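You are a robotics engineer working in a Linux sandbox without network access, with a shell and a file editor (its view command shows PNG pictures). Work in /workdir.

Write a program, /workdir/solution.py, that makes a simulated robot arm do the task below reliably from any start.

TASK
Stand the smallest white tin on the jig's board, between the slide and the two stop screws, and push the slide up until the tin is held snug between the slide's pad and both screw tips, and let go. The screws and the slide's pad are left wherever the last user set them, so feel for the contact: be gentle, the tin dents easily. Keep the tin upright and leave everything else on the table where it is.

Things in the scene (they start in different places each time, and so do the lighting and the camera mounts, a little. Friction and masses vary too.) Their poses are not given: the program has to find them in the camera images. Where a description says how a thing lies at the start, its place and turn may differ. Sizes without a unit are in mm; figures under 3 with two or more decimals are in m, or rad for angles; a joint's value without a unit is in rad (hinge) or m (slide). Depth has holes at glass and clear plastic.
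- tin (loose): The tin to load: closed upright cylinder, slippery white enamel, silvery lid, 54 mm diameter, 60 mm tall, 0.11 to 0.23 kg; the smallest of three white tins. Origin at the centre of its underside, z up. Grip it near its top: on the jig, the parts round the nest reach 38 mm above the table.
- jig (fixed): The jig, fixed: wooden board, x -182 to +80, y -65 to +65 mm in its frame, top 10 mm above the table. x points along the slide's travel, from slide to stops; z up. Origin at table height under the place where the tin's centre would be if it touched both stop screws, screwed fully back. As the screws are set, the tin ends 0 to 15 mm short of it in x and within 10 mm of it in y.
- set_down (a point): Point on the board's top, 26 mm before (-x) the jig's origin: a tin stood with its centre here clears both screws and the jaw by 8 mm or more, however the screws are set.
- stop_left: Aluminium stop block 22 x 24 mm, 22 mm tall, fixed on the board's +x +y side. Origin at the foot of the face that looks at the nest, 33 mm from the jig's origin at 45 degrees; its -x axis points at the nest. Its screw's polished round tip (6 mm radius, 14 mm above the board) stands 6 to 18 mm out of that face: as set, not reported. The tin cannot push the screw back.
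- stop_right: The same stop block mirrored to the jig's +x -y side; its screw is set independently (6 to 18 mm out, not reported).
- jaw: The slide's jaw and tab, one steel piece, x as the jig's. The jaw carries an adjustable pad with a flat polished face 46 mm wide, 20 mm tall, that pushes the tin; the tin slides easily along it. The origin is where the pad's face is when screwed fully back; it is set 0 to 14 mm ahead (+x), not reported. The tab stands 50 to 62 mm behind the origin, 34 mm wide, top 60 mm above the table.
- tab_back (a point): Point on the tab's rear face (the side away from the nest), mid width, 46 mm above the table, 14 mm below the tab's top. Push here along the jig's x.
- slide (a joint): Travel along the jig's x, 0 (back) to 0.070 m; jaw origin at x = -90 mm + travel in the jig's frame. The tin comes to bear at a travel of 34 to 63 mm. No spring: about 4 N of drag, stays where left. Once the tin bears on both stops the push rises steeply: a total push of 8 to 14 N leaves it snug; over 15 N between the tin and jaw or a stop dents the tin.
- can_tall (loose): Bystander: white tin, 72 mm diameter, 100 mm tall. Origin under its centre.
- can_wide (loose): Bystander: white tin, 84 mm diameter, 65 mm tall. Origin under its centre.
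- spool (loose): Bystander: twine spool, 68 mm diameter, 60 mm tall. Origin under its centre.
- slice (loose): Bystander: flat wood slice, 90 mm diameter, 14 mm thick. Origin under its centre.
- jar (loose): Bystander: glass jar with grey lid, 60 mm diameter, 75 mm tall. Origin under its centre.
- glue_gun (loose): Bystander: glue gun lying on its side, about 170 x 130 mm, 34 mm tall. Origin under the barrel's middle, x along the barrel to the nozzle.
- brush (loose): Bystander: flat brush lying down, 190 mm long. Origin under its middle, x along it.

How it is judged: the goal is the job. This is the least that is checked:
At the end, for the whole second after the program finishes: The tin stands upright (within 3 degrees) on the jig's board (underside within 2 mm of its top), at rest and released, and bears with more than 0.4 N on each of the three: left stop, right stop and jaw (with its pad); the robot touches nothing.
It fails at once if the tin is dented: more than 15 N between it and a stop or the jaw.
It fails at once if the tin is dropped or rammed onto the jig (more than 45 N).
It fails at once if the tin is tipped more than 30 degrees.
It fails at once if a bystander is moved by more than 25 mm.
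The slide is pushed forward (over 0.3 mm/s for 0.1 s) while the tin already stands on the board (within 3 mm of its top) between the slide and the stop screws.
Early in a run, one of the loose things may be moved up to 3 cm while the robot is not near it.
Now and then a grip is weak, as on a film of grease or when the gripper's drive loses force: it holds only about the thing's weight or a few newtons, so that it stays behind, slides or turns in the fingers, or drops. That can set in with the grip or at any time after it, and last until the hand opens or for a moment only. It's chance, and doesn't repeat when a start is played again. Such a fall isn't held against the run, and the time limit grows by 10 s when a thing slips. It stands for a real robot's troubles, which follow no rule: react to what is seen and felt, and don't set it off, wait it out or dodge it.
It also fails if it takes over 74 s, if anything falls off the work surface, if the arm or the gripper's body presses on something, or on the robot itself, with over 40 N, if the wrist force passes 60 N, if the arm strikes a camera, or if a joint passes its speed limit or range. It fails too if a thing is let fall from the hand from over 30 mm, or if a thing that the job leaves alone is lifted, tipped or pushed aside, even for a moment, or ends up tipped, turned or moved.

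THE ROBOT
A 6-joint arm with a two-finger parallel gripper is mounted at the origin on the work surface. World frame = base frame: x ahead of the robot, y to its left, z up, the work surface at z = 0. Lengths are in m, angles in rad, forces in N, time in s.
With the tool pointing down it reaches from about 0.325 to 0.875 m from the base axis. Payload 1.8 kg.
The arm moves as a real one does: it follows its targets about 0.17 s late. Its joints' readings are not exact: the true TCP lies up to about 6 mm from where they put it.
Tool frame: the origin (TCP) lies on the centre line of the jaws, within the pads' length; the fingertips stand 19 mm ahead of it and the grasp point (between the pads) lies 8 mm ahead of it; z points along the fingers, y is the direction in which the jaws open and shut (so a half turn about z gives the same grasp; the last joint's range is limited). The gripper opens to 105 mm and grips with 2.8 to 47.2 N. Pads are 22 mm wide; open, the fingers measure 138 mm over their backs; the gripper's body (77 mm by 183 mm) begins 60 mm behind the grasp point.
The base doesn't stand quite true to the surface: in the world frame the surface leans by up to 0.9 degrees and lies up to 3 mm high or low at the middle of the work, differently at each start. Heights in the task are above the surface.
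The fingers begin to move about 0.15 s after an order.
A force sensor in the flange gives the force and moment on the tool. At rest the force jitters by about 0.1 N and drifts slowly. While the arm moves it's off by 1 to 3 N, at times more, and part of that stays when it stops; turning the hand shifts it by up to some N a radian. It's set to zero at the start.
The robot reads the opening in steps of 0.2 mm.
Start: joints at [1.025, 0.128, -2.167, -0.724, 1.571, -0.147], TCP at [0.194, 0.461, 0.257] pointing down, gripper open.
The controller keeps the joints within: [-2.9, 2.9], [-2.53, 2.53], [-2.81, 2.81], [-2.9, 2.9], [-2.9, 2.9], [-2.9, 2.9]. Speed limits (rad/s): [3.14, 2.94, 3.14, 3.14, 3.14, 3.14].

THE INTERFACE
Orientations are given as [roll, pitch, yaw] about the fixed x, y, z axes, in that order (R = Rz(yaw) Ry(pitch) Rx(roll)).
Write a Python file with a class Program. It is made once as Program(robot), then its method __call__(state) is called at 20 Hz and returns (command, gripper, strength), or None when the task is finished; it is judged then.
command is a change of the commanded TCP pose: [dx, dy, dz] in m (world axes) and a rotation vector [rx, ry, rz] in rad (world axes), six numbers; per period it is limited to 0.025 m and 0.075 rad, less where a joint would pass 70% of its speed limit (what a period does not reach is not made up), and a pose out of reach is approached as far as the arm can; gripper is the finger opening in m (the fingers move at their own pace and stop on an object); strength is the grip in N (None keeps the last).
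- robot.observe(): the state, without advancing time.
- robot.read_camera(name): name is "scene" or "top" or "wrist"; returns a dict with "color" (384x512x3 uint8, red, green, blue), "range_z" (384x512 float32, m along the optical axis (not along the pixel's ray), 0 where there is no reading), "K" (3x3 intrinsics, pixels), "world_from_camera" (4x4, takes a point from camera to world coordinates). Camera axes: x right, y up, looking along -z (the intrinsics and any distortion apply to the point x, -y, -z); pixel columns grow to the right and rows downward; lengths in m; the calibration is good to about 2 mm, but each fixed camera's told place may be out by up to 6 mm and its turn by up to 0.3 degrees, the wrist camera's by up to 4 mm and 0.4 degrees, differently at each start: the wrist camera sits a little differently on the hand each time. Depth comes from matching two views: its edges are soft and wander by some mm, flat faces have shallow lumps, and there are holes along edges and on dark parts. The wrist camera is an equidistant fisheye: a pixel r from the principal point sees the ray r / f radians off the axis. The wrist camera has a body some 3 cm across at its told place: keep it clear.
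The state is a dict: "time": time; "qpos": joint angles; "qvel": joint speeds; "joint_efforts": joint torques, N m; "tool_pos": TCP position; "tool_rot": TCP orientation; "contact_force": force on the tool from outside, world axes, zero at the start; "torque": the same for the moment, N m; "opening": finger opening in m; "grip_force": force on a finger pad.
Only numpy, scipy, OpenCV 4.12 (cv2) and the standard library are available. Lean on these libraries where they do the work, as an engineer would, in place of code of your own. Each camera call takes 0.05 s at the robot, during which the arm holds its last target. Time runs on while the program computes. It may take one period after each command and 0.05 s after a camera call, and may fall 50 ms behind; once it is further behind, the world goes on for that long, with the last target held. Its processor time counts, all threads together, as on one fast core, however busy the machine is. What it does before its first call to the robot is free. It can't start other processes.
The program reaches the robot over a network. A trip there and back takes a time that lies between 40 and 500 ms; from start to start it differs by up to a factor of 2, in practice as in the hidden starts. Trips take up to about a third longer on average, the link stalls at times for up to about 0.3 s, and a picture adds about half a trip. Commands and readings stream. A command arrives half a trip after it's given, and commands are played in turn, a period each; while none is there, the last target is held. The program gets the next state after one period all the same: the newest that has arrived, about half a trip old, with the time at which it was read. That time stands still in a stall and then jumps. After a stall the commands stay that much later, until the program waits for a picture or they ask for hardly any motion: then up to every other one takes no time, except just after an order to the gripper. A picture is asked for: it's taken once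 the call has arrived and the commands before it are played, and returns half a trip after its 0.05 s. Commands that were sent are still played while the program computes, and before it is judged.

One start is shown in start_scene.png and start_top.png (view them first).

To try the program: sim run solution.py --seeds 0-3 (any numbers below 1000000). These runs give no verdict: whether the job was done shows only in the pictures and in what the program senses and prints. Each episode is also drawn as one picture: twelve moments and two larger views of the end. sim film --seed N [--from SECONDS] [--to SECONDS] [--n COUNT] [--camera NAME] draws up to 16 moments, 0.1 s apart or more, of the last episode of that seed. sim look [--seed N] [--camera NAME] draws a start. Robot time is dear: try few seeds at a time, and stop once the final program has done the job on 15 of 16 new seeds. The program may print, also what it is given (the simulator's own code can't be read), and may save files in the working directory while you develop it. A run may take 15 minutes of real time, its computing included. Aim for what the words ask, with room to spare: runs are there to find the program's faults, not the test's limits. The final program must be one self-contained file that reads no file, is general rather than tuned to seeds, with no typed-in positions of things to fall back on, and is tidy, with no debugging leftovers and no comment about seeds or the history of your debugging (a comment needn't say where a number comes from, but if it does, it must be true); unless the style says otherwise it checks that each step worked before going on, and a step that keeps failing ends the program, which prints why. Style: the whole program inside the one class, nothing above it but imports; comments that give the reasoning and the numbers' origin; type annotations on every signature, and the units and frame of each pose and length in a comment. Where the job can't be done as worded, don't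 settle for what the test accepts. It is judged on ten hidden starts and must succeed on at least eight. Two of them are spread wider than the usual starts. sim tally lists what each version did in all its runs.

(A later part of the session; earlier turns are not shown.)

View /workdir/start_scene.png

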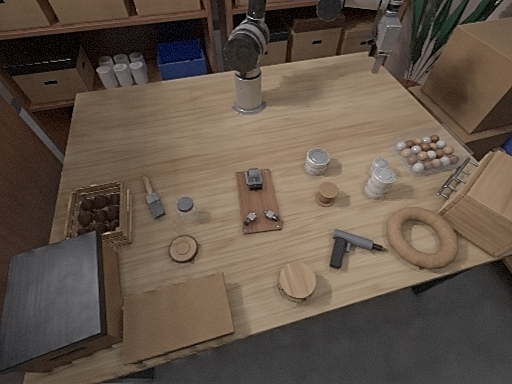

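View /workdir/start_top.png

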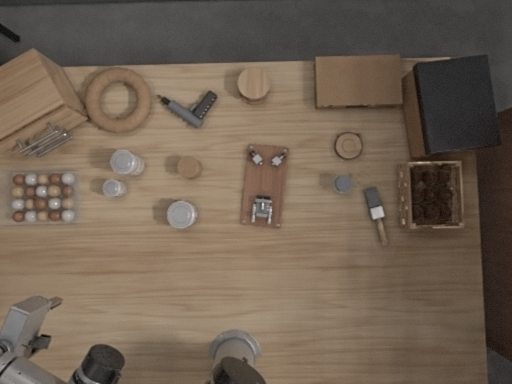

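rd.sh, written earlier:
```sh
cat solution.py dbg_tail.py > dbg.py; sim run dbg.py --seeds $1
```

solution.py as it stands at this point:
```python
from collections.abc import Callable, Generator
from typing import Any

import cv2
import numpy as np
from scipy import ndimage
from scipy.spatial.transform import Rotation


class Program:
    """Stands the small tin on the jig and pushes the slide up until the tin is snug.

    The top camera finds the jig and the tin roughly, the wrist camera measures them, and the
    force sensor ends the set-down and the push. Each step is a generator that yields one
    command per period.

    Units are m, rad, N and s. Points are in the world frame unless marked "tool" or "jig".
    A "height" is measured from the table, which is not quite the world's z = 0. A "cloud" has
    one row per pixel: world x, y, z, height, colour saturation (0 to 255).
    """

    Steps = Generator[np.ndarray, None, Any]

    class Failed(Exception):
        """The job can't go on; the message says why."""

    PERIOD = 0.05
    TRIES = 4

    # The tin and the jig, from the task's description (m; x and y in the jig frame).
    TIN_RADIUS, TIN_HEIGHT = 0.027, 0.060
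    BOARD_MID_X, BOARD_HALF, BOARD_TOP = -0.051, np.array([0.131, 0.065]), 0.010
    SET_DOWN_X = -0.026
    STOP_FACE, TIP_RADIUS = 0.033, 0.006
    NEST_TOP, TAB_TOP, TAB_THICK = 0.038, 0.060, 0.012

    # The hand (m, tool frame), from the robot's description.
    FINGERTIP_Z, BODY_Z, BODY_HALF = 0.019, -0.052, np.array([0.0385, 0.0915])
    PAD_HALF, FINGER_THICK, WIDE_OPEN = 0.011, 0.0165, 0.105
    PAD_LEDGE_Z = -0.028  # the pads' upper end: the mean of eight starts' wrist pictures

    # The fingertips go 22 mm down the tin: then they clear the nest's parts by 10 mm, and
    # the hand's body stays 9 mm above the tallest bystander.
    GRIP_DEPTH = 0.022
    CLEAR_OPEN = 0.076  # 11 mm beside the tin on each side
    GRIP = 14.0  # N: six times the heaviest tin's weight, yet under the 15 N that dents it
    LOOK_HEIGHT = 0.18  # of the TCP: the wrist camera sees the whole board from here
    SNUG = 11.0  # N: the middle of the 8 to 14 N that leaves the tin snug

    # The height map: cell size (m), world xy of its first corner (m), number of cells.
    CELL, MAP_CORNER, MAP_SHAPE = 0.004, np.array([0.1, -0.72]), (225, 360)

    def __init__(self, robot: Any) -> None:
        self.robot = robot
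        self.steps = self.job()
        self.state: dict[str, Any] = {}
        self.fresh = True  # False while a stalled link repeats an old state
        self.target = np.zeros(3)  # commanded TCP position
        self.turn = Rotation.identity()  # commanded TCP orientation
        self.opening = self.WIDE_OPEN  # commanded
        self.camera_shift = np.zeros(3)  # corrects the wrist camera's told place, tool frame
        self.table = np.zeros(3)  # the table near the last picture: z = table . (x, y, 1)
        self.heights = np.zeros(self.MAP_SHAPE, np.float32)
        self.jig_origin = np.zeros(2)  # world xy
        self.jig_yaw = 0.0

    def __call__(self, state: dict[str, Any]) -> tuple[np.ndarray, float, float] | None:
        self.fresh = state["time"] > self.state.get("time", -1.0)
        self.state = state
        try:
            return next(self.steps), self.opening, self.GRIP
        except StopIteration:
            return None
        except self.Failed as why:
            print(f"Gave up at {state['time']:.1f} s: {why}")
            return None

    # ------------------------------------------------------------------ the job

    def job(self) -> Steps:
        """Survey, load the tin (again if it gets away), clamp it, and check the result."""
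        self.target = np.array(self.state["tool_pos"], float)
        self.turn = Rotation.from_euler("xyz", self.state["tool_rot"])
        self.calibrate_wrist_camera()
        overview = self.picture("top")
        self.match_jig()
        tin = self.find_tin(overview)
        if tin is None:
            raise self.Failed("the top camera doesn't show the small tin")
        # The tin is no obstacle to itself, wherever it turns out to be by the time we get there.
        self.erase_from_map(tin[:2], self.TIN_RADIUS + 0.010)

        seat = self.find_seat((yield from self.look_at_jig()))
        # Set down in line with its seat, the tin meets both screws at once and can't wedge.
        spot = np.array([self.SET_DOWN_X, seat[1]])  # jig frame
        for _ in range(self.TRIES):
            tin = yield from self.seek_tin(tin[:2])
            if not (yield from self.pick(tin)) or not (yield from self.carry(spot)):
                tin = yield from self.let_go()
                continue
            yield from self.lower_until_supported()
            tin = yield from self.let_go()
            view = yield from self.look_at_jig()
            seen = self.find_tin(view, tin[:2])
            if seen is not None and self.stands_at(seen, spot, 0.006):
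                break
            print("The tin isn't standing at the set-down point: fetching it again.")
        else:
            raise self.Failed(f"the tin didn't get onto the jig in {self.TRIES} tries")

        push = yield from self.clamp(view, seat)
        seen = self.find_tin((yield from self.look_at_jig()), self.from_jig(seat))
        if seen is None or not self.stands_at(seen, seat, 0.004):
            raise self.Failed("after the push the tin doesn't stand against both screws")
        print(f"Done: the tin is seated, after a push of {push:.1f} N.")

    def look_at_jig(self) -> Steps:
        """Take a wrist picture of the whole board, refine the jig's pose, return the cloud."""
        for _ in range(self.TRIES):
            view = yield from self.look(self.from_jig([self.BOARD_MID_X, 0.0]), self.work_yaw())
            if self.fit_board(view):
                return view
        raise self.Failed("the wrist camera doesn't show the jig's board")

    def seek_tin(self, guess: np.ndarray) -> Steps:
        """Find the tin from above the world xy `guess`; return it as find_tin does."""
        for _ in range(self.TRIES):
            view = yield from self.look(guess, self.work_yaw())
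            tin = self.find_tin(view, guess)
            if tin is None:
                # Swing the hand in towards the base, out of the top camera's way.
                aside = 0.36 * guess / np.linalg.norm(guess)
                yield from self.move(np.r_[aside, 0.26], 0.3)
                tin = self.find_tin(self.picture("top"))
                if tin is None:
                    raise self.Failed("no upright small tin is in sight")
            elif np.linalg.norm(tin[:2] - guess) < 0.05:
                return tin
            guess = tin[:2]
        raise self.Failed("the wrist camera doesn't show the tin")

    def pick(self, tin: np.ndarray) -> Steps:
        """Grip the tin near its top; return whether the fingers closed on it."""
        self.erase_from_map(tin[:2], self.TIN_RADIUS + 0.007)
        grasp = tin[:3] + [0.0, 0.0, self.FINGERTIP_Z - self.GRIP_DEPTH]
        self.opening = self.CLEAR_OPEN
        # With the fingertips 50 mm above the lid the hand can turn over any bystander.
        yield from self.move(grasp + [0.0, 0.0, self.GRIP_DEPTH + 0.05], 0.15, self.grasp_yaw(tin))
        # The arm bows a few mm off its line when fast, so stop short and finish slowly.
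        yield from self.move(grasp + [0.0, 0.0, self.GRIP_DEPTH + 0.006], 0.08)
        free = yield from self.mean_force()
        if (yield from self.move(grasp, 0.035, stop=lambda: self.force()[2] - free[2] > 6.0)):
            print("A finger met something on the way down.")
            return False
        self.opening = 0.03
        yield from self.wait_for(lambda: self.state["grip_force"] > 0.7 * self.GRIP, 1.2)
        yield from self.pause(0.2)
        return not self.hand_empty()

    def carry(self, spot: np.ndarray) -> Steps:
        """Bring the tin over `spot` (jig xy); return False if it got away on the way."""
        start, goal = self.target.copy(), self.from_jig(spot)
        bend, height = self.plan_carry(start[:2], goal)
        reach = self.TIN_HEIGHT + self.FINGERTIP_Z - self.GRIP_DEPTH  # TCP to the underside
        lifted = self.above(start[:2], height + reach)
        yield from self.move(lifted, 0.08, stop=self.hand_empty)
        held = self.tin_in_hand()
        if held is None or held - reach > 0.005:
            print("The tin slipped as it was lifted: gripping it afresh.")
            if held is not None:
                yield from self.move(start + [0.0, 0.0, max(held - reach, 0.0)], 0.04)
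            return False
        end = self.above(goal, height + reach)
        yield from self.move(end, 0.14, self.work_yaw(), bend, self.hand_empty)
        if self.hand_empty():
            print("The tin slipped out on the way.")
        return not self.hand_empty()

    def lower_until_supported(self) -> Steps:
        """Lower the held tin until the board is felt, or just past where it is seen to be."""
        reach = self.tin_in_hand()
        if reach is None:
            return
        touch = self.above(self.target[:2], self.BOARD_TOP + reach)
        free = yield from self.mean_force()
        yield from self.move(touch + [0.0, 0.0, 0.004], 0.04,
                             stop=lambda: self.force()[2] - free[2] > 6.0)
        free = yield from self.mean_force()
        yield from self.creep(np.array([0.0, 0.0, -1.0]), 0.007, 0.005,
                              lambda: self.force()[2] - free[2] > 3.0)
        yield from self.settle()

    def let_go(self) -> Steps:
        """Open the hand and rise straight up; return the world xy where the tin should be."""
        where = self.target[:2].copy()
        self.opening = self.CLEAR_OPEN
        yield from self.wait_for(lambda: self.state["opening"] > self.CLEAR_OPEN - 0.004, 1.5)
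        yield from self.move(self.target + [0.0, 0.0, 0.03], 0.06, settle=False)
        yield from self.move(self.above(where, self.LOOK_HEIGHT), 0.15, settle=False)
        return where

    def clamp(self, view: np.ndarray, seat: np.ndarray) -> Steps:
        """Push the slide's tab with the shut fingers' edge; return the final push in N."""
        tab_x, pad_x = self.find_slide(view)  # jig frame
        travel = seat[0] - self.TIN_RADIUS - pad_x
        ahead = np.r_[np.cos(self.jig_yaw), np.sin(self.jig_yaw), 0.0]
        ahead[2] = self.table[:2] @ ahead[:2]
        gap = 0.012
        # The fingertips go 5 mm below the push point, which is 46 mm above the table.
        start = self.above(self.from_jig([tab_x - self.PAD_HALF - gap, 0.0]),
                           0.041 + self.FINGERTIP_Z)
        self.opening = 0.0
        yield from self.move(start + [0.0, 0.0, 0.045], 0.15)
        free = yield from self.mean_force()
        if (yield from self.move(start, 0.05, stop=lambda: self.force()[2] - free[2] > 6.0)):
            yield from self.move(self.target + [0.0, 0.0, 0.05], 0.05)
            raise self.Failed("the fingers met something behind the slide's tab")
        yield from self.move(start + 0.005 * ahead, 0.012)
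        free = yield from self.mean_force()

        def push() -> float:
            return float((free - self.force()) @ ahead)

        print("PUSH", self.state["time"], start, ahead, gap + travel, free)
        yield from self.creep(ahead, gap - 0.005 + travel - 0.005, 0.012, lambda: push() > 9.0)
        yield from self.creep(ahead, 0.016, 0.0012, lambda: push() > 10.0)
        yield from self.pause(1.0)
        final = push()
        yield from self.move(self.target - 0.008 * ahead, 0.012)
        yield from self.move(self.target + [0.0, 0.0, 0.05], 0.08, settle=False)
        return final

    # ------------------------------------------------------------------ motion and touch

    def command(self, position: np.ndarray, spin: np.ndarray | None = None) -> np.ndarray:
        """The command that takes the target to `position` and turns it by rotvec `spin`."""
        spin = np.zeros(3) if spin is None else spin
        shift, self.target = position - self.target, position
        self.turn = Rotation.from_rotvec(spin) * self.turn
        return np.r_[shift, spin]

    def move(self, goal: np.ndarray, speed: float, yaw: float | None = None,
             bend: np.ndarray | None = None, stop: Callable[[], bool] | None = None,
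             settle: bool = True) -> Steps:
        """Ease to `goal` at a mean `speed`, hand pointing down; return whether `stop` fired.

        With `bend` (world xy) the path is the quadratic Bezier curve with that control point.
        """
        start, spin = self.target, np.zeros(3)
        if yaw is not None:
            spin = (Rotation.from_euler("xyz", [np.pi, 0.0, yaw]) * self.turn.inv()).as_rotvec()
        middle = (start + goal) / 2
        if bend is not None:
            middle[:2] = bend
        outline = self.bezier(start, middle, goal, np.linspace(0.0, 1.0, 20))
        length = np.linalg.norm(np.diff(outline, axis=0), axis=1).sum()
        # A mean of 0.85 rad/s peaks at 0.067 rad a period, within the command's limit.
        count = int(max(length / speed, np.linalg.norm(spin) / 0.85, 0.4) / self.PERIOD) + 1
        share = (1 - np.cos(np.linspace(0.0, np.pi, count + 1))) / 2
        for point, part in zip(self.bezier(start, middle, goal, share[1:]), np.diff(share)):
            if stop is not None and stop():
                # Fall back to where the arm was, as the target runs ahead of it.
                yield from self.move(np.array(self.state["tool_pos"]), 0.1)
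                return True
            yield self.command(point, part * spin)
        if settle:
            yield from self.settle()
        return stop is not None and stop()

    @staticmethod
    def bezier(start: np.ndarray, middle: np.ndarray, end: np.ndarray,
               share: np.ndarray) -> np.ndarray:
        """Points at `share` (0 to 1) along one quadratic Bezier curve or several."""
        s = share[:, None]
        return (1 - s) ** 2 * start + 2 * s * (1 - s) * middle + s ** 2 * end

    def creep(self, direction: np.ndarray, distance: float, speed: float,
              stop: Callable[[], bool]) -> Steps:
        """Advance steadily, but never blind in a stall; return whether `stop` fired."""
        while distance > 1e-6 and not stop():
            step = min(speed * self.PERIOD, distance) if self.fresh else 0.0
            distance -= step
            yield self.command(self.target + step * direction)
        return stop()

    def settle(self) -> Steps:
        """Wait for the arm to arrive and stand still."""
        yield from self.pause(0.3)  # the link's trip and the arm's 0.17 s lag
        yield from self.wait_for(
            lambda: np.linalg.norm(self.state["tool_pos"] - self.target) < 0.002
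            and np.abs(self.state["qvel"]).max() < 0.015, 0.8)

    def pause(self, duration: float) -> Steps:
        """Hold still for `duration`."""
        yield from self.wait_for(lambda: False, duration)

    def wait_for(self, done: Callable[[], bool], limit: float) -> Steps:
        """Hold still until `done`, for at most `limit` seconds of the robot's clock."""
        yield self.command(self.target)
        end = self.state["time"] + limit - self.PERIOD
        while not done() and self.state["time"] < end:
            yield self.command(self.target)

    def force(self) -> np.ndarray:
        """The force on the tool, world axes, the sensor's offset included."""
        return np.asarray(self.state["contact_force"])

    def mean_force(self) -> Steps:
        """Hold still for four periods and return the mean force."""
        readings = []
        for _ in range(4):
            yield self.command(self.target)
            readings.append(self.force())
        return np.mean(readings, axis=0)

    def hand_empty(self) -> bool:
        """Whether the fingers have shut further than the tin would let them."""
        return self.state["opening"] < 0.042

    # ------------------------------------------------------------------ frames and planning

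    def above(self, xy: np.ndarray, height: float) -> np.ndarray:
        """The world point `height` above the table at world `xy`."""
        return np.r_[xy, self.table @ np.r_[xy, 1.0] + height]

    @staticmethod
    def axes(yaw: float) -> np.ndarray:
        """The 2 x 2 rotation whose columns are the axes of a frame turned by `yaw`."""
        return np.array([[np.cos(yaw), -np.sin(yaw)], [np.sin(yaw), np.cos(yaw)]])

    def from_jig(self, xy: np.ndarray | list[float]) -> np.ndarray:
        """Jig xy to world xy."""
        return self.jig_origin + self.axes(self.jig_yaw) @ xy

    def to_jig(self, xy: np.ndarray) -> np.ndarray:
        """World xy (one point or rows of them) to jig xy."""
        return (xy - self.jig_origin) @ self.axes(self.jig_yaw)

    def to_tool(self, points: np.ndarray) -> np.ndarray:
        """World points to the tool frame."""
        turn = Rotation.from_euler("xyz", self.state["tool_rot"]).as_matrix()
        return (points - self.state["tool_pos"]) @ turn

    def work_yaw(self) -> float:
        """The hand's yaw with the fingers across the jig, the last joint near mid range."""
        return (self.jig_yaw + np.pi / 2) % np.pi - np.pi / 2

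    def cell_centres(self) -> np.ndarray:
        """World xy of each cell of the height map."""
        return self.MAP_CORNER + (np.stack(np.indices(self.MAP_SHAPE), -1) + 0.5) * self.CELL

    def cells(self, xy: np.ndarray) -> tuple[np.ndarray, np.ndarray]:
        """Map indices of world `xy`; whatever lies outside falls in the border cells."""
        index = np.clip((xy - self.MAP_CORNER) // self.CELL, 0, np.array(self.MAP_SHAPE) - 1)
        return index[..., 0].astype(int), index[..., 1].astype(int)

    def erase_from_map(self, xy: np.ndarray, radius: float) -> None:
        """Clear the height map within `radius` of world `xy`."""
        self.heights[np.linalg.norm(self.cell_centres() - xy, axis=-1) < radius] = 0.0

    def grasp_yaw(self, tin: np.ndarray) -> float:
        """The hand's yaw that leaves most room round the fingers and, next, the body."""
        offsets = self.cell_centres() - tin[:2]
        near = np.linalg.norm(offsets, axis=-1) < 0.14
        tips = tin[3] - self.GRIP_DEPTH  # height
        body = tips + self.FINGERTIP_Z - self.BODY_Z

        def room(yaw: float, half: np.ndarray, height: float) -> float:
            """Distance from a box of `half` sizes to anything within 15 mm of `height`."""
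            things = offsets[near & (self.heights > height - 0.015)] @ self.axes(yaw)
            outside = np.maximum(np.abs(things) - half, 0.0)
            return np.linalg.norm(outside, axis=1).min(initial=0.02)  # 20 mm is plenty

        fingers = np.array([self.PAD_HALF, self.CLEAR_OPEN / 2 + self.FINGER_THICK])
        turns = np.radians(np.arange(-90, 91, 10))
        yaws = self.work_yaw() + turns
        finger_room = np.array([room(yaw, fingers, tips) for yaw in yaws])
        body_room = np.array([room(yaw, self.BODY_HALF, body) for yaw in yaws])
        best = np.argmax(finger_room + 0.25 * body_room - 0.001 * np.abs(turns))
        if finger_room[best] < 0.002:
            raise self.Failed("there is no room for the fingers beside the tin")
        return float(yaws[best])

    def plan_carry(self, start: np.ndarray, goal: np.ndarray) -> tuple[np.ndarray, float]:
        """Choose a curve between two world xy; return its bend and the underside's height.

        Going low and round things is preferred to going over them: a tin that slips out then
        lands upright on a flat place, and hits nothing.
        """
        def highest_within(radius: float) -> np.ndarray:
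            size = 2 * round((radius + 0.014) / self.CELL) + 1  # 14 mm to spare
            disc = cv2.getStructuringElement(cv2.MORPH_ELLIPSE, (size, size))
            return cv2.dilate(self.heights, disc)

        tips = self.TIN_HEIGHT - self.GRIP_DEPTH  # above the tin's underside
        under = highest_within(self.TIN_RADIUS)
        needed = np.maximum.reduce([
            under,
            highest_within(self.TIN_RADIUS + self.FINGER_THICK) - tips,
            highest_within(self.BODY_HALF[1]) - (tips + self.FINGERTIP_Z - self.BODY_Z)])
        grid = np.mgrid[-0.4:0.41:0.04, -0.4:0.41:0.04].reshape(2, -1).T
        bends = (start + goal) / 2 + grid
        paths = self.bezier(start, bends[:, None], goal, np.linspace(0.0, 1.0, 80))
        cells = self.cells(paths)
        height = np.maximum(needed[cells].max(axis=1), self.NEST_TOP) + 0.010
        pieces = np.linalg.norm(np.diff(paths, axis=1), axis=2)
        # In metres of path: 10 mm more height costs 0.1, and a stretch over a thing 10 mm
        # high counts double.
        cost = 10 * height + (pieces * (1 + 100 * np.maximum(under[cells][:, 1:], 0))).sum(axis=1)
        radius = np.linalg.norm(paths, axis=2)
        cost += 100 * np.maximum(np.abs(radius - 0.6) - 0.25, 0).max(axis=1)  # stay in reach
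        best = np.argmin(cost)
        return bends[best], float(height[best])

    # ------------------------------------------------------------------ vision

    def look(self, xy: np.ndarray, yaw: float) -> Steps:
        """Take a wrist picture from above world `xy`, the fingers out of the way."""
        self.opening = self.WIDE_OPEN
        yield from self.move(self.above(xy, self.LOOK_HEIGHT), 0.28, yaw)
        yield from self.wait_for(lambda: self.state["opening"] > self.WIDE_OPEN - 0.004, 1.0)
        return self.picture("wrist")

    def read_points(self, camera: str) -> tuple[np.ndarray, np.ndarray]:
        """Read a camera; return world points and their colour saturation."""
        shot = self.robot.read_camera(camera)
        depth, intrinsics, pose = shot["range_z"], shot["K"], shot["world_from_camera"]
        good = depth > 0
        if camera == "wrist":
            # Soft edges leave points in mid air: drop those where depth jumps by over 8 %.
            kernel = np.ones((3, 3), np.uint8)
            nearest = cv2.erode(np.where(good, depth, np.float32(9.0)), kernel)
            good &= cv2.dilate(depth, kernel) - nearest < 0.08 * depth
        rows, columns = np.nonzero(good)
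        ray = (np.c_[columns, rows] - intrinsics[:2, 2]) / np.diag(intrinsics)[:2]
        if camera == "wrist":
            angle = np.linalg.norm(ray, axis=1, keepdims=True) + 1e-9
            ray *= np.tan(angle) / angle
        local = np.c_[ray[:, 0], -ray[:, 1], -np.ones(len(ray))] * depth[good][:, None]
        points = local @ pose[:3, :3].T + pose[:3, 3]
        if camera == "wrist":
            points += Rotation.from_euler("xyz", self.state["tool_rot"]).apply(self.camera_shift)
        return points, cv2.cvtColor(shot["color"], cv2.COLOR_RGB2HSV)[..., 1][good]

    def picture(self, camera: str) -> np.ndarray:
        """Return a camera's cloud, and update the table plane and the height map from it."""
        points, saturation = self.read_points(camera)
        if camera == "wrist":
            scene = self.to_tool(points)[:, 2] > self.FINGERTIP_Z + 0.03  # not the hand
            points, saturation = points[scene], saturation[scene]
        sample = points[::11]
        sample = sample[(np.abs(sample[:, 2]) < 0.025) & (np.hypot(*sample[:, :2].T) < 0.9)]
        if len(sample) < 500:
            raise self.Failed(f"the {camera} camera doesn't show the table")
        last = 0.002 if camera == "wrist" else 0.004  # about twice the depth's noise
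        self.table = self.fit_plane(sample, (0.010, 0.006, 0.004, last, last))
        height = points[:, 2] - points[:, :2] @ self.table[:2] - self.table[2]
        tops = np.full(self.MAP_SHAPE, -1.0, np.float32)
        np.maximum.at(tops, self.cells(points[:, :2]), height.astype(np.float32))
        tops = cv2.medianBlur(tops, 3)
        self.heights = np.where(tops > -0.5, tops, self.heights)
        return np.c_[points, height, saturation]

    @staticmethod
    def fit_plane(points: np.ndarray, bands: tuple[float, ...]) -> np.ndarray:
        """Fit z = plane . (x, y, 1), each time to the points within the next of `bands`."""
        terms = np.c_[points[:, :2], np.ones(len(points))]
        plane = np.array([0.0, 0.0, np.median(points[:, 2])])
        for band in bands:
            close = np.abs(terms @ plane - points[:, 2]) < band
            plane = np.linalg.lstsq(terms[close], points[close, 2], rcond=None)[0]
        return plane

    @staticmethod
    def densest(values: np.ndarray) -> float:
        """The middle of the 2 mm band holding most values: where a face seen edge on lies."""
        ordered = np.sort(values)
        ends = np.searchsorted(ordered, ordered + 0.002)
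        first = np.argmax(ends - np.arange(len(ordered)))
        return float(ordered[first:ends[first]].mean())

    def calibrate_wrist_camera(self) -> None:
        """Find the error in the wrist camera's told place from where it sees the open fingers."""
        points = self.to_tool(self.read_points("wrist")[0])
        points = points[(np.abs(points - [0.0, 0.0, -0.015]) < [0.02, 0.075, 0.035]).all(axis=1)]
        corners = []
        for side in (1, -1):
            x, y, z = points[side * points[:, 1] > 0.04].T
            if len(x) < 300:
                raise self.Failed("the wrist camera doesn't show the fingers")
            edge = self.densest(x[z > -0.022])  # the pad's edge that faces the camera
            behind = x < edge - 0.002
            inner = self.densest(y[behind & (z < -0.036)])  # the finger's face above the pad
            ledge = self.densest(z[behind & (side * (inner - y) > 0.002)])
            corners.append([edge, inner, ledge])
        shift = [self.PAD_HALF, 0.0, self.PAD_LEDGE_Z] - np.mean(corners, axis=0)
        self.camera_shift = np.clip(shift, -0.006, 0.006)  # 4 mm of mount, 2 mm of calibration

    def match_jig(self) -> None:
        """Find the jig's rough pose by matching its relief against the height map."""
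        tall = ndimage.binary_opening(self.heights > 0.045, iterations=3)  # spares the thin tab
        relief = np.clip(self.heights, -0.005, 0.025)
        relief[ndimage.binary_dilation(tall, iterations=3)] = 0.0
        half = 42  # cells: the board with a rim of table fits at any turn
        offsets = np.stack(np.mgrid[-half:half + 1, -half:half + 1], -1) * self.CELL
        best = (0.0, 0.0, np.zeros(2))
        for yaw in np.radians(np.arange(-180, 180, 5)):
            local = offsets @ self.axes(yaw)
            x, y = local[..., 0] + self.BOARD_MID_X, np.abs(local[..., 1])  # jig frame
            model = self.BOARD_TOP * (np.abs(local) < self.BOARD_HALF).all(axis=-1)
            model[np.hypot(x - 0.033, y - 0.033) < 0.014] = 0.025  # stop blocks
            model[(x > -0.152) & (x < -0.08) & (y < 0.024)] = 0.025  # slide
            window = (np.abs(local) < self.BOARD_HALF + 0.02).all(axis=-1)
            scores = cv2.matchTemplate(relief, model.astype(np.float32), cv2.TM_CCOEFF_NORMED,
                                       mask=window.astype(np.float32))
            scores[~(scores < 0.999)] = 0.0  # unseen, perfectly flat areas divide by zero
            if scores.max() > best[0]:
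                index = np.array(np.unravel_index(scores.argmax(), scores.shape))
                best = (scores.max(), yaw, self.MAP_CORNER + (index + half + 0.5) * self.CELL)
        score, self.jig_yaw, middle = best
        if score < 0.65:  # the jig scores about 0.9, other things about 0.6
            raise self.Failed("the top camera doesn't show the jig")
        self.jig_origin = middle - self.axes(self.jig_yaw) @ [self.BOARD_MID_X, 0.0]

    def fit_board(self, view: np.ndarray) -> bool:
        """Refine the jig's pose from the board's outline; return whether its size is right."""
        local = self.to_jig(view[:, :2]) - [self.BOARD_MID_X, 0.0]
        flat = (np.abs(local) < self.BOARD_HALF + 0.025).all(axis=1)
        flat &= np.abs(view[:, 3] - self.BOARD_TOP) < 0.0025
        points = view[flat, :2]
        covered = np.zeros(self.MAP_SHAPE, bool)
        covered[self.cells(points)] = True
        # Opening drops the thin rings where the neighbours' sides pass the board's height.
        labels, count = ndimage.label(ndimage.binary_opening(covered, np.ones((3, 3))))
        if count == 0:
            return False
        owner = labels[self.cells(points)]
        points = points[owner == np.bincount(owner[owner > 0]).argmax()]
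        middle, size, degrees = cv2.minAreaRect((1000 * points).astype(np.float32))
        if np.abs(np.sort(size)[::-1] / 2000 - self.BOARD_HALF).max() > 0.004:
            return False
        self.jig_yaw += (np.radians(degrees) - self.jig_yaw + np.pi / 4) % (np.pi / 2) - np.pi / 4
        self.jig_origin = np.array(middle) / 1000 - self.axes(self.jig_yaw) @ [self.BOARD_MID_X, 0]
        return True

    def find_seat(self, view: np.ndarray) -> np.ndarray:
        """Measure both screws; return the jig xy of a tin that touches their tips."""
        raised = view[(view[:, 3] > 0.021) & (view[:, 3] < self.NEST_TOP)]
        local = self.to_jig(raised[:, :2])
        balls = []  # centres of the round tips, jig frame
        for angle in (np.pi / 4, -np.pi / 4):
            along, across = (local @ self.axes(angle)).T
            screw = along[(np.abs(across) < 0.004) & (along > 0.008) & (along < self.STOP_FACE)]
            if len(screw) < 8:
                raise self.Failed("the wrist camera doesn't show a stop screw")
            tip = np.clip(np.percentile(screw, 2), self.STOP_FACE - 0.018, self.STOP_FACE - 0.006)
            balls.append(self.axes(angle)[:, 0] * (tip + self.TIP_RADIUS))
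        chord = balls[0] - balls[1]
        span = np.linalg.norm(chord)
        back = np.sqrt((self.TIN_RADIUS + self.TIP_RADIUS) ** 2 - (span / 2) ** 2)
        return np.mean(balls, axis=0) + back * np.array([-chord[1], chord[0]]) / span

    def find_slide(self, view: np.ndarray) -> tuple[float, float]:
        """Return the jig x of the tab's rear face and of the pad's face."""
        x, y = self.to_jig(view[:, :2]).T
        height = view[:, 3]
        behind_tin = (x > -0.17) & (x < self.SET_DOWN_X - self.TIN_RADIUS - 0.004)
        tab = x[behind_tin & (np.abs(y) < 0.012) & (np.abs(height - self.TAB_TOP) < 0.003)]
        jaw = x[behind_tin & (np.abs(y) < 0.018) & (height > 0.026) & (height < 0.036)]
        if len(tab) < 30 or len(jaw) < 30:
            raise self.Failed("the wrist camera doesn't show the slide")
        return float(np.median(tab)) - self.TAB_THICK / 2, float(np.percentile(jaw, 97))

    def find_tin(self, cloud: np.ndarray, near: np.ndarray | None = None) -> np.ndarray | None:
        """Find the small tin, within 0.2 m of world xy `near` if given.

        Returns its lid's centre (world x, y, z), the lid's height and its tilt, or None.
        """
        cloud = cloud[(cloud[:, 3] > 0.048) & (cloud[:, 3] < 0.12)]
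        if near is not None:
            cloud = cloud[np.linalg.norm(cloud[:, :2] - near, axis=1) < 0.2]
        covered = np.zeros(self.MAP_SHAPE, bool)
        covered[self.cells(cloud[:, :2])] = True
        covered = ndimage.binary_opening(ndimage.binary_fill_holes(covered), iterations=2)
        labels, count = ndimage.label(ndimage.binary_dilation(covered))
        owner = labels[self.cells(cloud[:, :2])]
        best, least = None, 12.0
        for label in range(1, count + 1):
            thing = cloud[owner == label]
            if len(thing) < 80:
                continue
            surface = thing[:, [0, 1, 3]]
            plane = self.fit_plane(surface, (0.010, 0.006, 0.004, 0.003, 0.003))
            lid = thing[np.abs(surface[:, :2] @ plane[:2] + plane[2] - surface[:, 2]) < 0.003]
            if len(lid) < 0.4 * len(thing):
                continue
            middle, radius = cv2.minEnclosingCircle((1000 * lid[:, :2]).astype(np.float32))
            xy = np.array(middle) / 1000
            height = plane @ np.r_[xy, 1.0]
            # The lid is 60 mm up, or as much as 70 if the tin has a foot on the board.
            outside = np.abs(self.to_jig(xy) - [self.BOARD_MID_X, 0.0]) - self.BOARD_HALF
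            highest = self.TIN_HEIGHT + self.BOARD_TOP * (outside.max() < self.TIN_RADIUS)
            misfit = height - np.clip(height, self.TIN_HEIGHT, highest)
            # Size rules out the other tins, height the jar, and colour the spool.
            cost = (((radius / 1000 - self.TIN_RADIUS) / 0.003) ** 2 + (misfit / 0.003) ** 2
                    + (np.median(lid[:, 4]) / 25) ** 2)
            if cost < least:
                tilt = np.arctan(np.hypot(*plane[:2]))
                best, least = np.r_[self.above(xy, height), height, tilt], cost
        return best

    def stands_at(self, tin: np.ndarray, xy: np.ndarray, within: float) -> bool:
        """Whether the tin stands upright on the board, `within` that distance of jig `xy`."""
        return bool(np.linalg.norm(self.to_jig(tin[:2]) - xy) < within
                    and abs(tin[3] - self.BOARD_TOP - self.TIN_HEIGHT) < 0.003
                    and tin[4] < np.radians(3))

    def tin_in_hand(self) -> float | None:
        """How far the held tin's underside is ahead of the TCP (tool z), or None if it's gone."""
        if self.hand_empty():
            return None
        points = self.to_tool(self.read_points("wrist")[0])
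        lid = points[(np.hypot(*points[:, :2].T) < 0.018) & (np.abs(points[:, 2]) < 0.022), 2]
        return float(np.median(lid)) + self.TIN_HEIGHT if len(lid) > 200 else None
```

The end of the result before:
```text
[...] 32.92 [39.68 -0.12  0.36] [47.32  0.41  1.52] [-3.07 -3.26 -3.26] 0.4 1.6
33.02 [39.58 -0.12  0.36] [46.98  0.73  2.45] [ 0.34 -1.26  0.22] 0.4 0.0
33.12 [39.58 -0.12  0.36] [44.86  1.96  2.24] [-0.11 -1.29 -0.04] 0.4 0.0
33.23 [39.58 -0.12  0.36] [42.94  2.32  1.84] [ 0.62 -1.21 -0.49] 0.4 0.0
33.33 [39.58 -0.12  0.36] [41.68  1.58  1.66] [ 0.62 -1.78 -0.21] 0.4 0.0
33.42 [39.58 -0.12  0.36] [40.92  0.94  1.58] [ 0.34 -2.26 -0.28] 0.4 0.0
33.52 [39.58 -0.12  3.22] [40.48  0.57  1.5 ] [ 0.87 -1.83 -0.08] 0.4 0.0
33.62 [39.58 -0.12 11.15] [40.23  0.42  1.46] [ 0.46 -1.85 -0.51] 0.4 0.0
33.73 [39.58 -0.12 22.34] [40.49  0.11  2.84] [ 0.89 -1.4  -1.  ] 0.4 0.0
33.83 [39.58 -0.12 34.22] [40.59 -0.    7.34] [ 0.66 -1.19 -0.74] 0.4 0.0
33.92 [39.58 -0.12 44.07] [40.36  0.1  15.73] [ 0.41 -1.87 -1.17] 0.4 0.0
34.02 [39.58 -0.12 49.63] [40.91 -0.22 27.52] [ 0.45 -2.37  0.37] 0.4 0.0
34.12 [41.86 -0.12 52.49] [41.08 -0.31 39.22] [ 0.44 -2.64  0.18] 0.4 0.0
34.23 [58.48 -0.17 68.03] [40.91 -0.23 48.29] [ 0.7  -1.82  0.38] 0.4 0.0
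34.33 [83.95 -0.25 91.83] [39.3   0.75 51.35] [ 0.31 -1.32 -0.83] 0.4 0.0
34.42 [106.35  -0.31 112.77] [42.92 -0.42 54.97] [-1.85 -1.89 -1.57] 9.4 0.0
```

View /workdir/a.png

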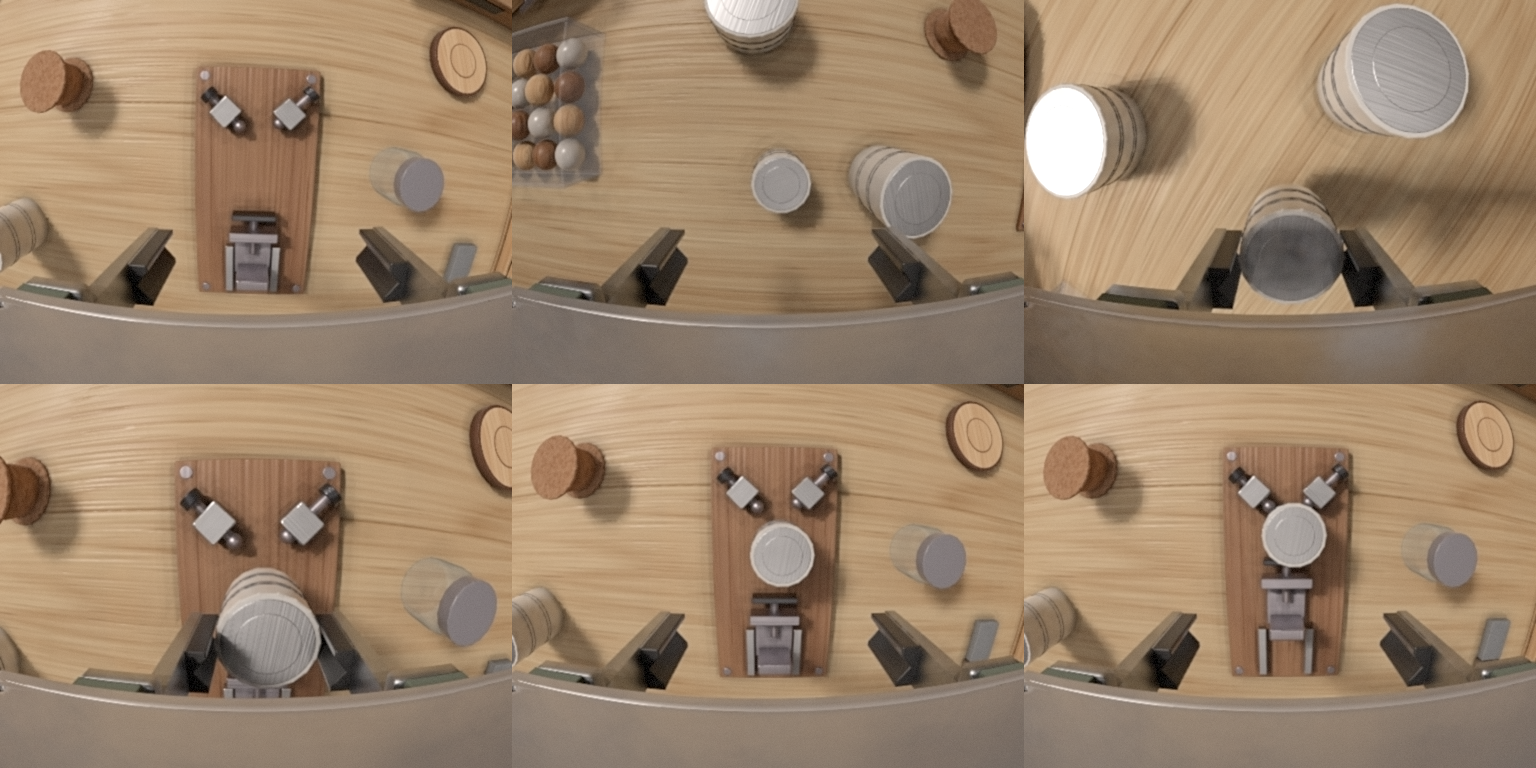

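```bash
cd /workdir; python3 - <<'E'
s=open('solution.py').read()
def rep(a,b):
    global s
    assert s.count(a)==1,(s.count(a),a)
    s=s.replace(a,b)
def between(a,b,new):
    global s
    i=s.index(a);j=s.index(b,i);s=s[:i]+new+s[j:]
rep('''        overview = self.picture("top")
        self.match_jig()''','''        overview = self.picture("top")
        self.add_to_map(overview)
        self.match_jig()''')
between('        seat = self.find_seat((yield','    def seek_tin','''        for _ in range(self.TRIES):
            view = yield from self.look_at_jig()
            if self.fit_board(view):
                break
        else:
            raise self.Failed("the wrist camera doesn't show the jig's board")
        # Screws and pad are measured now, before the tin hides them.
        seat = self.find_seat(view)  # jig xy
        slide_length = self.find_pad(view) - self.find_tab(view)

        # Set down in line with its seat, the tin meets both screws at once and can't wedge.
        view = yield from self.load(tin[:2], np.array([self.SET_DOWN_X, seat[1]]))
        tab_x = self.find_tab(view)
        push = yield from self.clamp(tab_x, seat[0] - self.TIN_RADIUS - slide_length - tab_x)

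        tin = self.find_tin((yield from self.look_at_jig()), self.from_jig(seat))
        if tin is None or not self.stands_at(tin, seat, 0.004):
            raise self.Failed("after the push the tin doesn't stand against both screws")
        print(f"Done: the tin is seated, after a push of {push:.1f} N.")

    def load(self, where: np.ndarray, spot: np.ndarray) -> Steps:
        """Move the tin from near world xy `where` to jig xy `spot`; return a cloud of it there."""
        for _ in range(self.TRIES):
            tin = yield from self.seek_tin(where)
            arrived = (yield from self.pick(tin)) and (yield from self.carry(spot))
            if arrived:
                yield from self.lower_until_supported()
            where = yield from self.let_go()
            if arrived:
                view = yield from self.look_at_jig()
                tin = self.find_tin(view, where)
                if tin is not None and self.stands_at(tin, spot, 0.006):
                    return view
                print("The tin isn't standing at the set-down point.")
        raise self.Failed(f"the tin didn't get onto the jig in {self.TRIES} tries")

''')
rep('''        self.erase_from_map(tin[:2], self.TIN_RADIUS + 0.007)
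        grasp = tin[:3] + [0.0, 0.0, self.FINGERTIP_Z - self.GRIP_DEPTH]
        self.opening = self.CLEAR_OPEN
        # With the fingertips 50 mm above the lid the hand can turn over any bystander.
        yield from self.move(grasp + [0.0, 0.0, self.GRIP_DEPTH + 0.05], 0.15, self.grasp_yaw(tin))
''','''        self.erase_from_map(tin[:2], self.TIN_RADIUS + 0.007)
        self.opening = self.CLEAR_OPEN
        # With the fingertips 55 mm above the lid the hand can turn over any bystander.
        hover = tin[:3] + [0.0, 0.0, self.FINGERTIP_Z + 0.055]
        yield from self.move(hover, 0.15, self.grasp_yaw(tin))
        # A last look, as the hand is now turned: a finger must not land on the lid.
        tin = self.find_tin(self.picture("wrist"), hover[:2])
        if tin is None or np.linalg.norm(tin[:2] - hover[:2]) > 0.008:
            print("The tin is no longer under the hand.")
            return False
        grasp = tin[:3] + [0.0, 0.0, self.FINGERTIP_Z - self.GRIP_DEPTH]
''')
between('''        self.opening = 0.03
''','    def carry','''        for _ in range(2):
            self.opening = 0.03
            yield from self.wait_for(lambda: self.state["grip_force"] > 0.7 * self.GRIP, 1.2)
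            yield from self.pause(0.2)
            if self.state["grip_force"] > 0.7 * self.GRIP and not self.hand_empty():
                return True
            print(f"The grip is only {self.state['grip_force']:.1f} N.")
            yield from self.open_fingers()
        return False

''')
rep('''"""Grip the tin near its top; return whether the fingers closed on it."""''','''"""Grip the tin (as find_tin gives it) near its top; return whether the grip is firm."""''')
rep('''        yield from self.move(lifted, 0.08, stop=self.hand_empty)
''','''        yield from self.move(lifted, 0.08)
''')
rep('''            print("The tin slipped as it was lifted: gripping it afresh.")
            if held is not None:
                yield from self.move(start + [0.0, 0.0, max(held - reach, 0.0)], 0.04)
''','''            print("The tin slipped as it was lifted.")
            if held is not None:  # put it back rather than drop it
                yield from self.move(start + [0.0, 0.0, held - reach], 0.04, stop=self.hand_empty)
''')
rep('''        free = yield from self.mean_force()
        yield from self.move(touch + [0.0, 0.0, 0.004], 0.04,
                             stop=lambda: self.force()[2] - free[2] > 6.0)
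        free = yield from self.mean_force()
        yield from self.creep(np.array([0.0, 0.0, -1.0]), 0.007, 0.005,
                              lambda: self.force()[2] - free[2] > 3.0)
        yield from self.settle()
''','''        yield from self.descend(touch + [0.0, 0.0, 0.003], 0.04)
        free = yield from self.mean_force()
        yield from self.creep(np.array([0.0, 0.0, -1.0]), 0.007, 0.004,
                              lambda: self.force()[2] - free[2] > 2.0)
        yield from self.pause(0.3)
''')
rep('''        free = yield from self.mean_force()
        if (yield from self.move(grasp, 0.035, stop=lambda: self.force()[2] - free[2] > 6.0)):
''','''        if not (yield from self.descend(grasp, 0.035)):
''')
rep('''        self.opening = self.CLEAR_OPEN
        yield from self.wait_for(lambda: self.state["opening"] > self.CLEAR_OPEN - 0.004, 1.5)
        yield from self.move(self.target + [0.0, 0.0, 0.03]''','''        yield from self.open_fingers()
        yield from self.move(self.target + [0.0, 0.0, 0.03]''')
between('    def clamp','    # ------------------------------------------------------------------ motion','''    def clamp(self, tab_x: float, travel: float) -> Steps:
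        """Push the tab, its rear face at jig `tab_x`, about `travel` ahead; return the push in N.

        The shut fingers push with their edges, so the load doesn't work against their drive.
        """
        ahead = np.r_[np.cos(self.jig_yaw), np.sin(self.jig_yaw), 0.0]
        ahead[2] = self.table[:2] @ ahead[:2]
        # The fingers start 14 mm behind the tab, their tips 5 mm below the push point's 46 mm.
        start = self.above(self.from_jig([tab_x - self.PAD_HALF - 0.014, 0.0]),
                           0.041 + self.FINGERTIP_Z)
        self.opening = 0.0
        yield from self.move(start + [0.0, 0.0, 0.045], 0.15, self.work_yaw())
        try:
            if not (yield from self.descend(start, 0.05)):
                raise self.Failed("the fingers met something behind the slide's tab")
            push = yield from self.push_until_snug(ahead, travel)
        except self.Failed:
            yield from self.back_off(ahead)
            raise
        yield from self.back_off(ahead)
        return push

    def push_until_snug(self, ahead: np.ndarray, travel: float) -> Steps:
        """Feel for the tab along the unit vector `ahead` and push it home; return the push in N.

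        Once the tin bears, the push was measured to rise by about 7.5 N per mm commanded, and
        to be felt 0.3 s late. So only the stretch that is seen to be free is covered quickly.
        """
        # The sensor's offset depends on which way the arm last moved, so move before taring.
        yield from self.move(self.target + 0.005 * ahead, 0.012)
        free = yield from self.mean_force()

        def push() -> float:
            return float((free - self.force()) @ ahead)

        # Counting the travel from the felt tab takes the hand-eye error out of it.
        if not (yield from self.creep(ahead, 0.018, 0.008, lambda: push() > 2.0)):
            raise self.Failed("the slide's tab wasn't felt")
        quick = travel - 0.006 - (self.target - self.state["tool_pos"]) @ ahead
        yield from self.creep(ahead, quick, 0.012, lambda: push() > 9.0)
        # 7 N is well over the 4 N drag and the tin's friction; the lag adds 2 to 3 N to it.
        if not (yield from self.creep(ahead, 0.018, 0.001, lambda: push() > 7.0)):
            raise self.Failed("the slide never came to bear on the tin")
        for _ in range(15):
            yield from self.pause(0.6)
            held = float((free - (yield from self.mean_force())) @ ahead)
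            if held > 14.0:
                raise self.Failed(f"the push overshot to {held:.1f} N")
            if held > self.SNUG - 1.0:
                return held
            # Reckoning with 10 N per mm makes each nudge fall a little short.
            yield from self.creep(ahead, (self.SNUG - held) / 10e3, 0.002, lambda: False)
        raise self.Failed("the push doesn't build up")

    def back_off(self, ahead: np.ndarray) -> Steps:
        """Take the fingers off the tab, against the unit vector `ahead`, then up."""
        yield from self.move(self.target - 0.008 * ahead, 0.012)
        yield from self.move(self.target + [0.0, 0.0, 0.07], 0.1, settle=False)

''')
rep('''    def creep(self''','''    def descend(self, goal: np.ndarray, speed: float) -> Steps:
        """Move down to `goal` unless something pushes back; return whether it got there."""
        free = yield from self.mean_force()
        # 6 N is twice what the sensor is off by while the arm moves.
        return not (yield from self.move(goal, speed, stop=lambda: self.force()[2] - free[2] > 6.0))

    def creep(self''')
rep('''    def force(self)''','''    def open_fingers(self) -> Steps:
        """Open the fingers until they are clear of the tin."""
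        self.opening = self.CLEAR_OPEN
        yield from self.wait_for(lambda: self.state["opening"] > self.CLEAR_OPEN - 0.004, 2.0)

    def force(self)''')
rep('''        self.target = np.array(self.state["tool_pos"], float)
        self.turn = Rotation.from_euler("xyz", self.state["tool_rot"])
        self.calibrate''','''        self.adopt_pose()
        self.calibrate''')
rep('''    def command(self''','''    def adopt_pose(self) -> None:
        """Take the resting arm's pose as the commanded one."""
        self.target = np.array(self.state["tool_pos"], float)
        self.turn = Rotation.from_euler("xyz", self.state["tool_rot"])

    def command(self''')
between('    def look(self','    def read_points','''    def look(self, xy: np.ndarray) -> Steps:
        """Return the wrist camera's cloud from above world `xy`, the fingers out of the way."""
        self.opening = self.WIDE_OPEN
        yield from self.move(self.above(xy, self.LOOK_HEIGHT), 0.28, self.work_yaw())
        yield from self.wait_for(lambda: self.state["opening"] > self.WIDE_OPEN - 0.004, 1.0)
        if np.linalg.norm(self.state["tool_pos"] - self.target) > 0.006:
            self.adopt_pose()  # the controller cut a fast move short, and won't make it up
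        view = self.picture("wrist")
        self.add_to_map(view)
        return view

    def look_at_jig(self) -> Steps:
        """Return the wrist camera's cloud of the whole board."""
        return (yield from self.look(self.from_jig([self.BOARD_MID_X, 0.0])))

''')
rep('self.look(guess, self.work_yaw())','self.look(guess)')
rep('"""Return a camera\'s cloud, and update the table plane and the height map from it."""','"""Return a camera\'s cloud, and fit the table\'s plane to it."""')
between('        tops = np.full','        return np.c_[points, height','')
rep('''    def erase_from_map''','''    def add_to_map(self, cloud: np.ndarray) -> None:
        """Overwrite the height map wherever `cloud` covers it."""
        tops = np.full(self.MAP_SHAPE, -1.0, np.float32)
        np.maximum.at(tops, self.cells(cloud[:, :2]), cloud[:, 3].astype(np.float32))
        tops = cv2.medianBlur(tops, 3)
        self.heights = np.where(tops > -0.5, tops, self.heights)

    def erase_from_map''')
rep('''        grid = np.mgrid[-0.4''','''        needed[needed > self.NEST_TOP + 0.005] += self.GRIP_DEPTH  # room for the tin to slide
        grid = np.mgrid[-0.4''')
between('    def find_slide','    def find_tin','''    def find_tab(self, view: np.ndarray) -> float:
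        """Return the jig x of the tab's rear face, from the middle of its top."""
        x, y = self.to_jig(view[:, :2]).T
        top = x[(x > -0.17) & (x < -0.09) & (np.abs(y) < 0.012)
                & (np.abs(view[:, 3] - self.TAB_TOP) < 0.003)]
        if len(top) < 30:
            raise self.Failed("the wrist camera doesn't show the slide's tab")
        return float(np.median(top)) - self.TAB_THICK / 2

    def find_pad(self, view: np.ndarray) -> float:
        """Return the jig x of the pad's face: the slide's foremost part at the pad's height."""
        x, y = self.to_jig(view[:, :2]).T
        slide = x[(x > -0.1) & (x < -0.03) & (np.abs(y) < 0.018)
                  & (np.abs(view[:, 3] - 0.031) < 0.005)]
        if len(slide) < 30:
            raise self.Failed("the wrist camera doesn't show the slide's pad")
        return float(np.percentile(slide, 97))

''')
between('''        labels, count = ndimage.label(ndimage.binary_opening(covered, np.ones''','        middle, size, degrees','''        labels, _ = ndimage.label(ndimage.binary_opening(covered, np.ones((3, 3))))
        owner = labels[self.cells(points)]
        well_inside = (np.abs(local[flat]) < self.BOARD_HALF - 0.015).all(axis=1)
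        points = points[np.isin(owner, np.unique(owner[well_inside & (owner > 0)]))]
        if len(points) < 1000:
            return False
''')
open('solution.py','w').write(s)
t=open('dbg_tail.py').read().replace('find_slide','find_tab find_pad')
t+='''
_pus=_P.push_until_snug
def _p(s,ahead,travel):
    n=len(s.log)
    r=yield from _pus(s,ahead,travel)
    L=s.log[n:];x=np.array([l[0]['tool_pos']@ahead for l in L]);g=np.array([2*l[0]['grip_force'] for l in L])
    i=np.argmax(g>1.5);j=np.argmax(g>6.5)
    print('PUSH gap %.1f travel pred %.1f real %.1f drag %.1f/%.1f pad-sensor final %.1f peak %.1f  wrist %.1f'%((x[i]-x[0])*1e3,travel*1e3,(x[j]-x[i])*1e3,np.median(g[i:i+15]),np.median(g[j-30:j]),g[-1],g.max(),r))
    return r
Program.push_until_snug=_p
'''
open('dbg_tail.py','w').write(t)
E
sh rd.sh 0-2
```

```text
seed 0: ran (49.06 s, 0.65 s of it while the program computed)
  peaks (forces smoothed over 0.04 s; joint_speed as a share of its limit): {'wrist_N': 14.79, 'joint_speed': 0.31}
  printed:
    0.0 calibrate_wrist_camera [ 0.0033 -0.0016  0.0015]
    0.0 match_jig (None, array([ 0.6513, -0.0888]), 0.2617993877991494, array([-0.0012,  0.0098,  0.0076]))
    0.0 find_tin (array([0.4876, 0.3009, 0.0699, 0.0599, 0.0642]), array([-0.0572,  0.4187]))
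    4.0 fit_board (True, array([ 0.6448, -0.087 ]), 0.2796174002303791, array([-0.0078,  0.016 ,  0.0082]))
    4.0 find_seat [-0.0059  0.0054]
    4.0 find_pad -0.08389221270997373
    4.0 find_tab -0.14540540767928928
    6.2 find_tin (array([0.481 , 0.2862, 0.0655, 0.0601, 0.0059]), array([-0.0544,  0.4039]))
    6.2 grasp_yaw 0.27961740023037907
    7.5 find_tin (array([0.48  , 0.2859, 0.0652, 0.0601, 0.0005]), array([-0.0554,  0.4039]))
    10.7 plan_carry (array([0.1491, 0.1385]), 0.09052910655736923)
    12.3 tin_in_hand 0.057841769479854595
    17.2 tin_in_hand 0.05781221343340389
    23.6 find_tin (array([ 0.6185, -0.0878,  0.0719,  0.0701,  0.008 ]), array([-0.0255,  0.0065]))
    23.6 find_tab -0.14528401776983677
    PUSH gap 11.2 travel pred 50.9 real 52.0 drag 4.1/4.9 pad-sensor final 12.2 peak 12.2  wrist 11.9
    47.5 find_tin (array([ 0.6376, -0.084 ,  0.0719,  0.0701,  0.0015]), array([-0.0061,  0.0049]))
    Done: the tin is seated, after a push of 11.9 N.
    tag 48498685
seed 1: ran (8.18 s, 0.61 s of it while the program computed)
  peaks (forces smoothed over 0.04 s; joint_speed as a share of its limit): {'wrist_N': 1.53, 'joint_speed': 0.5}
  printed:
    0.0 calibrate_wrist_camera [0.0032 0.0025 0.0002]
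    0.0 match_jig (None, array([0.5633, 0.0072]), 0.2617993877991494, array([-0.0139,  0.0042,  0.0076]))
    0.0 find_tin (array([0.5176, 0.178 , 0.061 , 0.0598, 0.0521]), array([0.0001, 0.1768]))
    3.7 fit_board (True, array([ 0.5656, -0.0008]), 0.27745634487432064, array([-0.0196,  0.0021,  0.0088]))
    3.7 find_seat [-0.0025 -0.0028]
    3.7 find_pad -0.07255407089192785
    3.7 find_tab -0.14036651151094803
    5.1 find_tin None
    6.7 find_tin None
    Gave up at 6.7 s: no upright small tin is in sight
    tag 48230884
seed 2: ran (45.38 s, 0.59 s of it while the program computed)
  peaks (forces smoothed over 0.04 s; joint_speed as a share of its limit): {'wrist_N': 2.01, 'joint_speed': 0.5}
  printed:
    0.0 calibrate_wrist_camera [ 0.0046 -0.0006 -0.0011]
    0.0 match_jig (None, array([ 0.6282, -0.0691]), 0.17453292519943295, array([0.0056, 0.0111, 0.0004]))
    0.0 find_tin (array([0.5447, 0.0754, 0.0646, 0.0603, 0.0695]), array([-0.0572,  0.1569]))
    3.8 fit_board (True, array([ 0.619 , -0.0668]), 0.22529518906608112, array([-0.0016,  0.0101, -0.0012]))
    3.8 find_seat [-0.0066 -0.0055]
    3.8 find_pad -0.08120741647968131
    3.8 find_tab -0.14555298014290075
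    5.1 find_tin None
    6.7 find_tin (array([0.5636, 0.0861, 0.0652, 0.0605, 0.0783]), array([-0.0198,  0.1614]))
    8.3 find_tin (array([0.5531, 0.0872, 0.0595, 0.0606, 0.0103]), array([-0.0298,  0.1649]))
    8.3 grasp_yaw 0.22529518906608104
    9.7 find_tin None
    The tin is no longer under the hand.
    11.8 find_tin None
    13.4 find_tin (array([0.5608, 0.0856, 0.0641, 0.0596, 0.073 ]), array([-0.0226,  0.1616]))
    15.0 find_tin None
    16.6 find_tin (array([0.5622, 0.084 , 0.0644, 0.0598, 0.0384]), array([-0.0217,  0.1597]))
    18.4 find_tin None
    20.1 find_tin (array([0.5615, 0.0859, 0.0651, 0.0607, 0.0863]), array([-0.0218,  0.1617]))
    21.9 find_tin (array([0.5535, 0.0871, 0.0595, 0.0606, 0.0073]), array([-0.0295,  0.1647]))
    21.9 grasp_yaw 0.22529518906608104
    23.1 find_tin None
    The tin is no longer under the hand.
    25.1 find_tin None
    26.7 find_tin (array([0.562 , 0.0847, 0.0649, 0.0603, 0.0319]), array([-0.0217,  0.1604]))
    28.3 find_tin None
    29.9 find_tin (array([0.5622, 0.0864, 0.0639, 0.0592, 0.0544]), array([-0.0211,  0.162 ]))
    31.7 find_tin (array([0.5537, 0.0875, 0.0595, 0.0606, 0.0079]), array([-0.0291,  0.165 ]))
    31.7 grasp_yaw 0.22529518906608104
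    32.9 find_tin None
    The tin is no longer under the hand.
    35.0 find_tin None
    36.6 find_tin (array([0.5635, 0.0847, 0.0643, 0.0598, 0.0466]), array([-0.0202,  0.1601]))
    38.2 find_tin None
    39.8 find_tin (array([0.5603, 0.0869, 0.0643, 0.0597, 0.1056]), array([-0.0228,  0.1629]))
    41.6 find_tin (array([0.554 , 0.0867, 0.0595, 0.0606, 0.0048]), array([-0.029 ,  0.1642]))
    41.6 grasp_yaw 0.22529518906608104
    42.8 find_tin None
    The tin is no longer under the hand.
    Gave up at 44.0 s: the tin didn't get onto the jig in 4 tries
    tag 47537269
seed 0 drawn, picture: /workdir/pics/film_13_0.png
seed 1 drawn, picture: /workdir/pics/film_13_1.png
seed 2 drawn, picture: /workdir/pics/film_13_2.png
3 run
```

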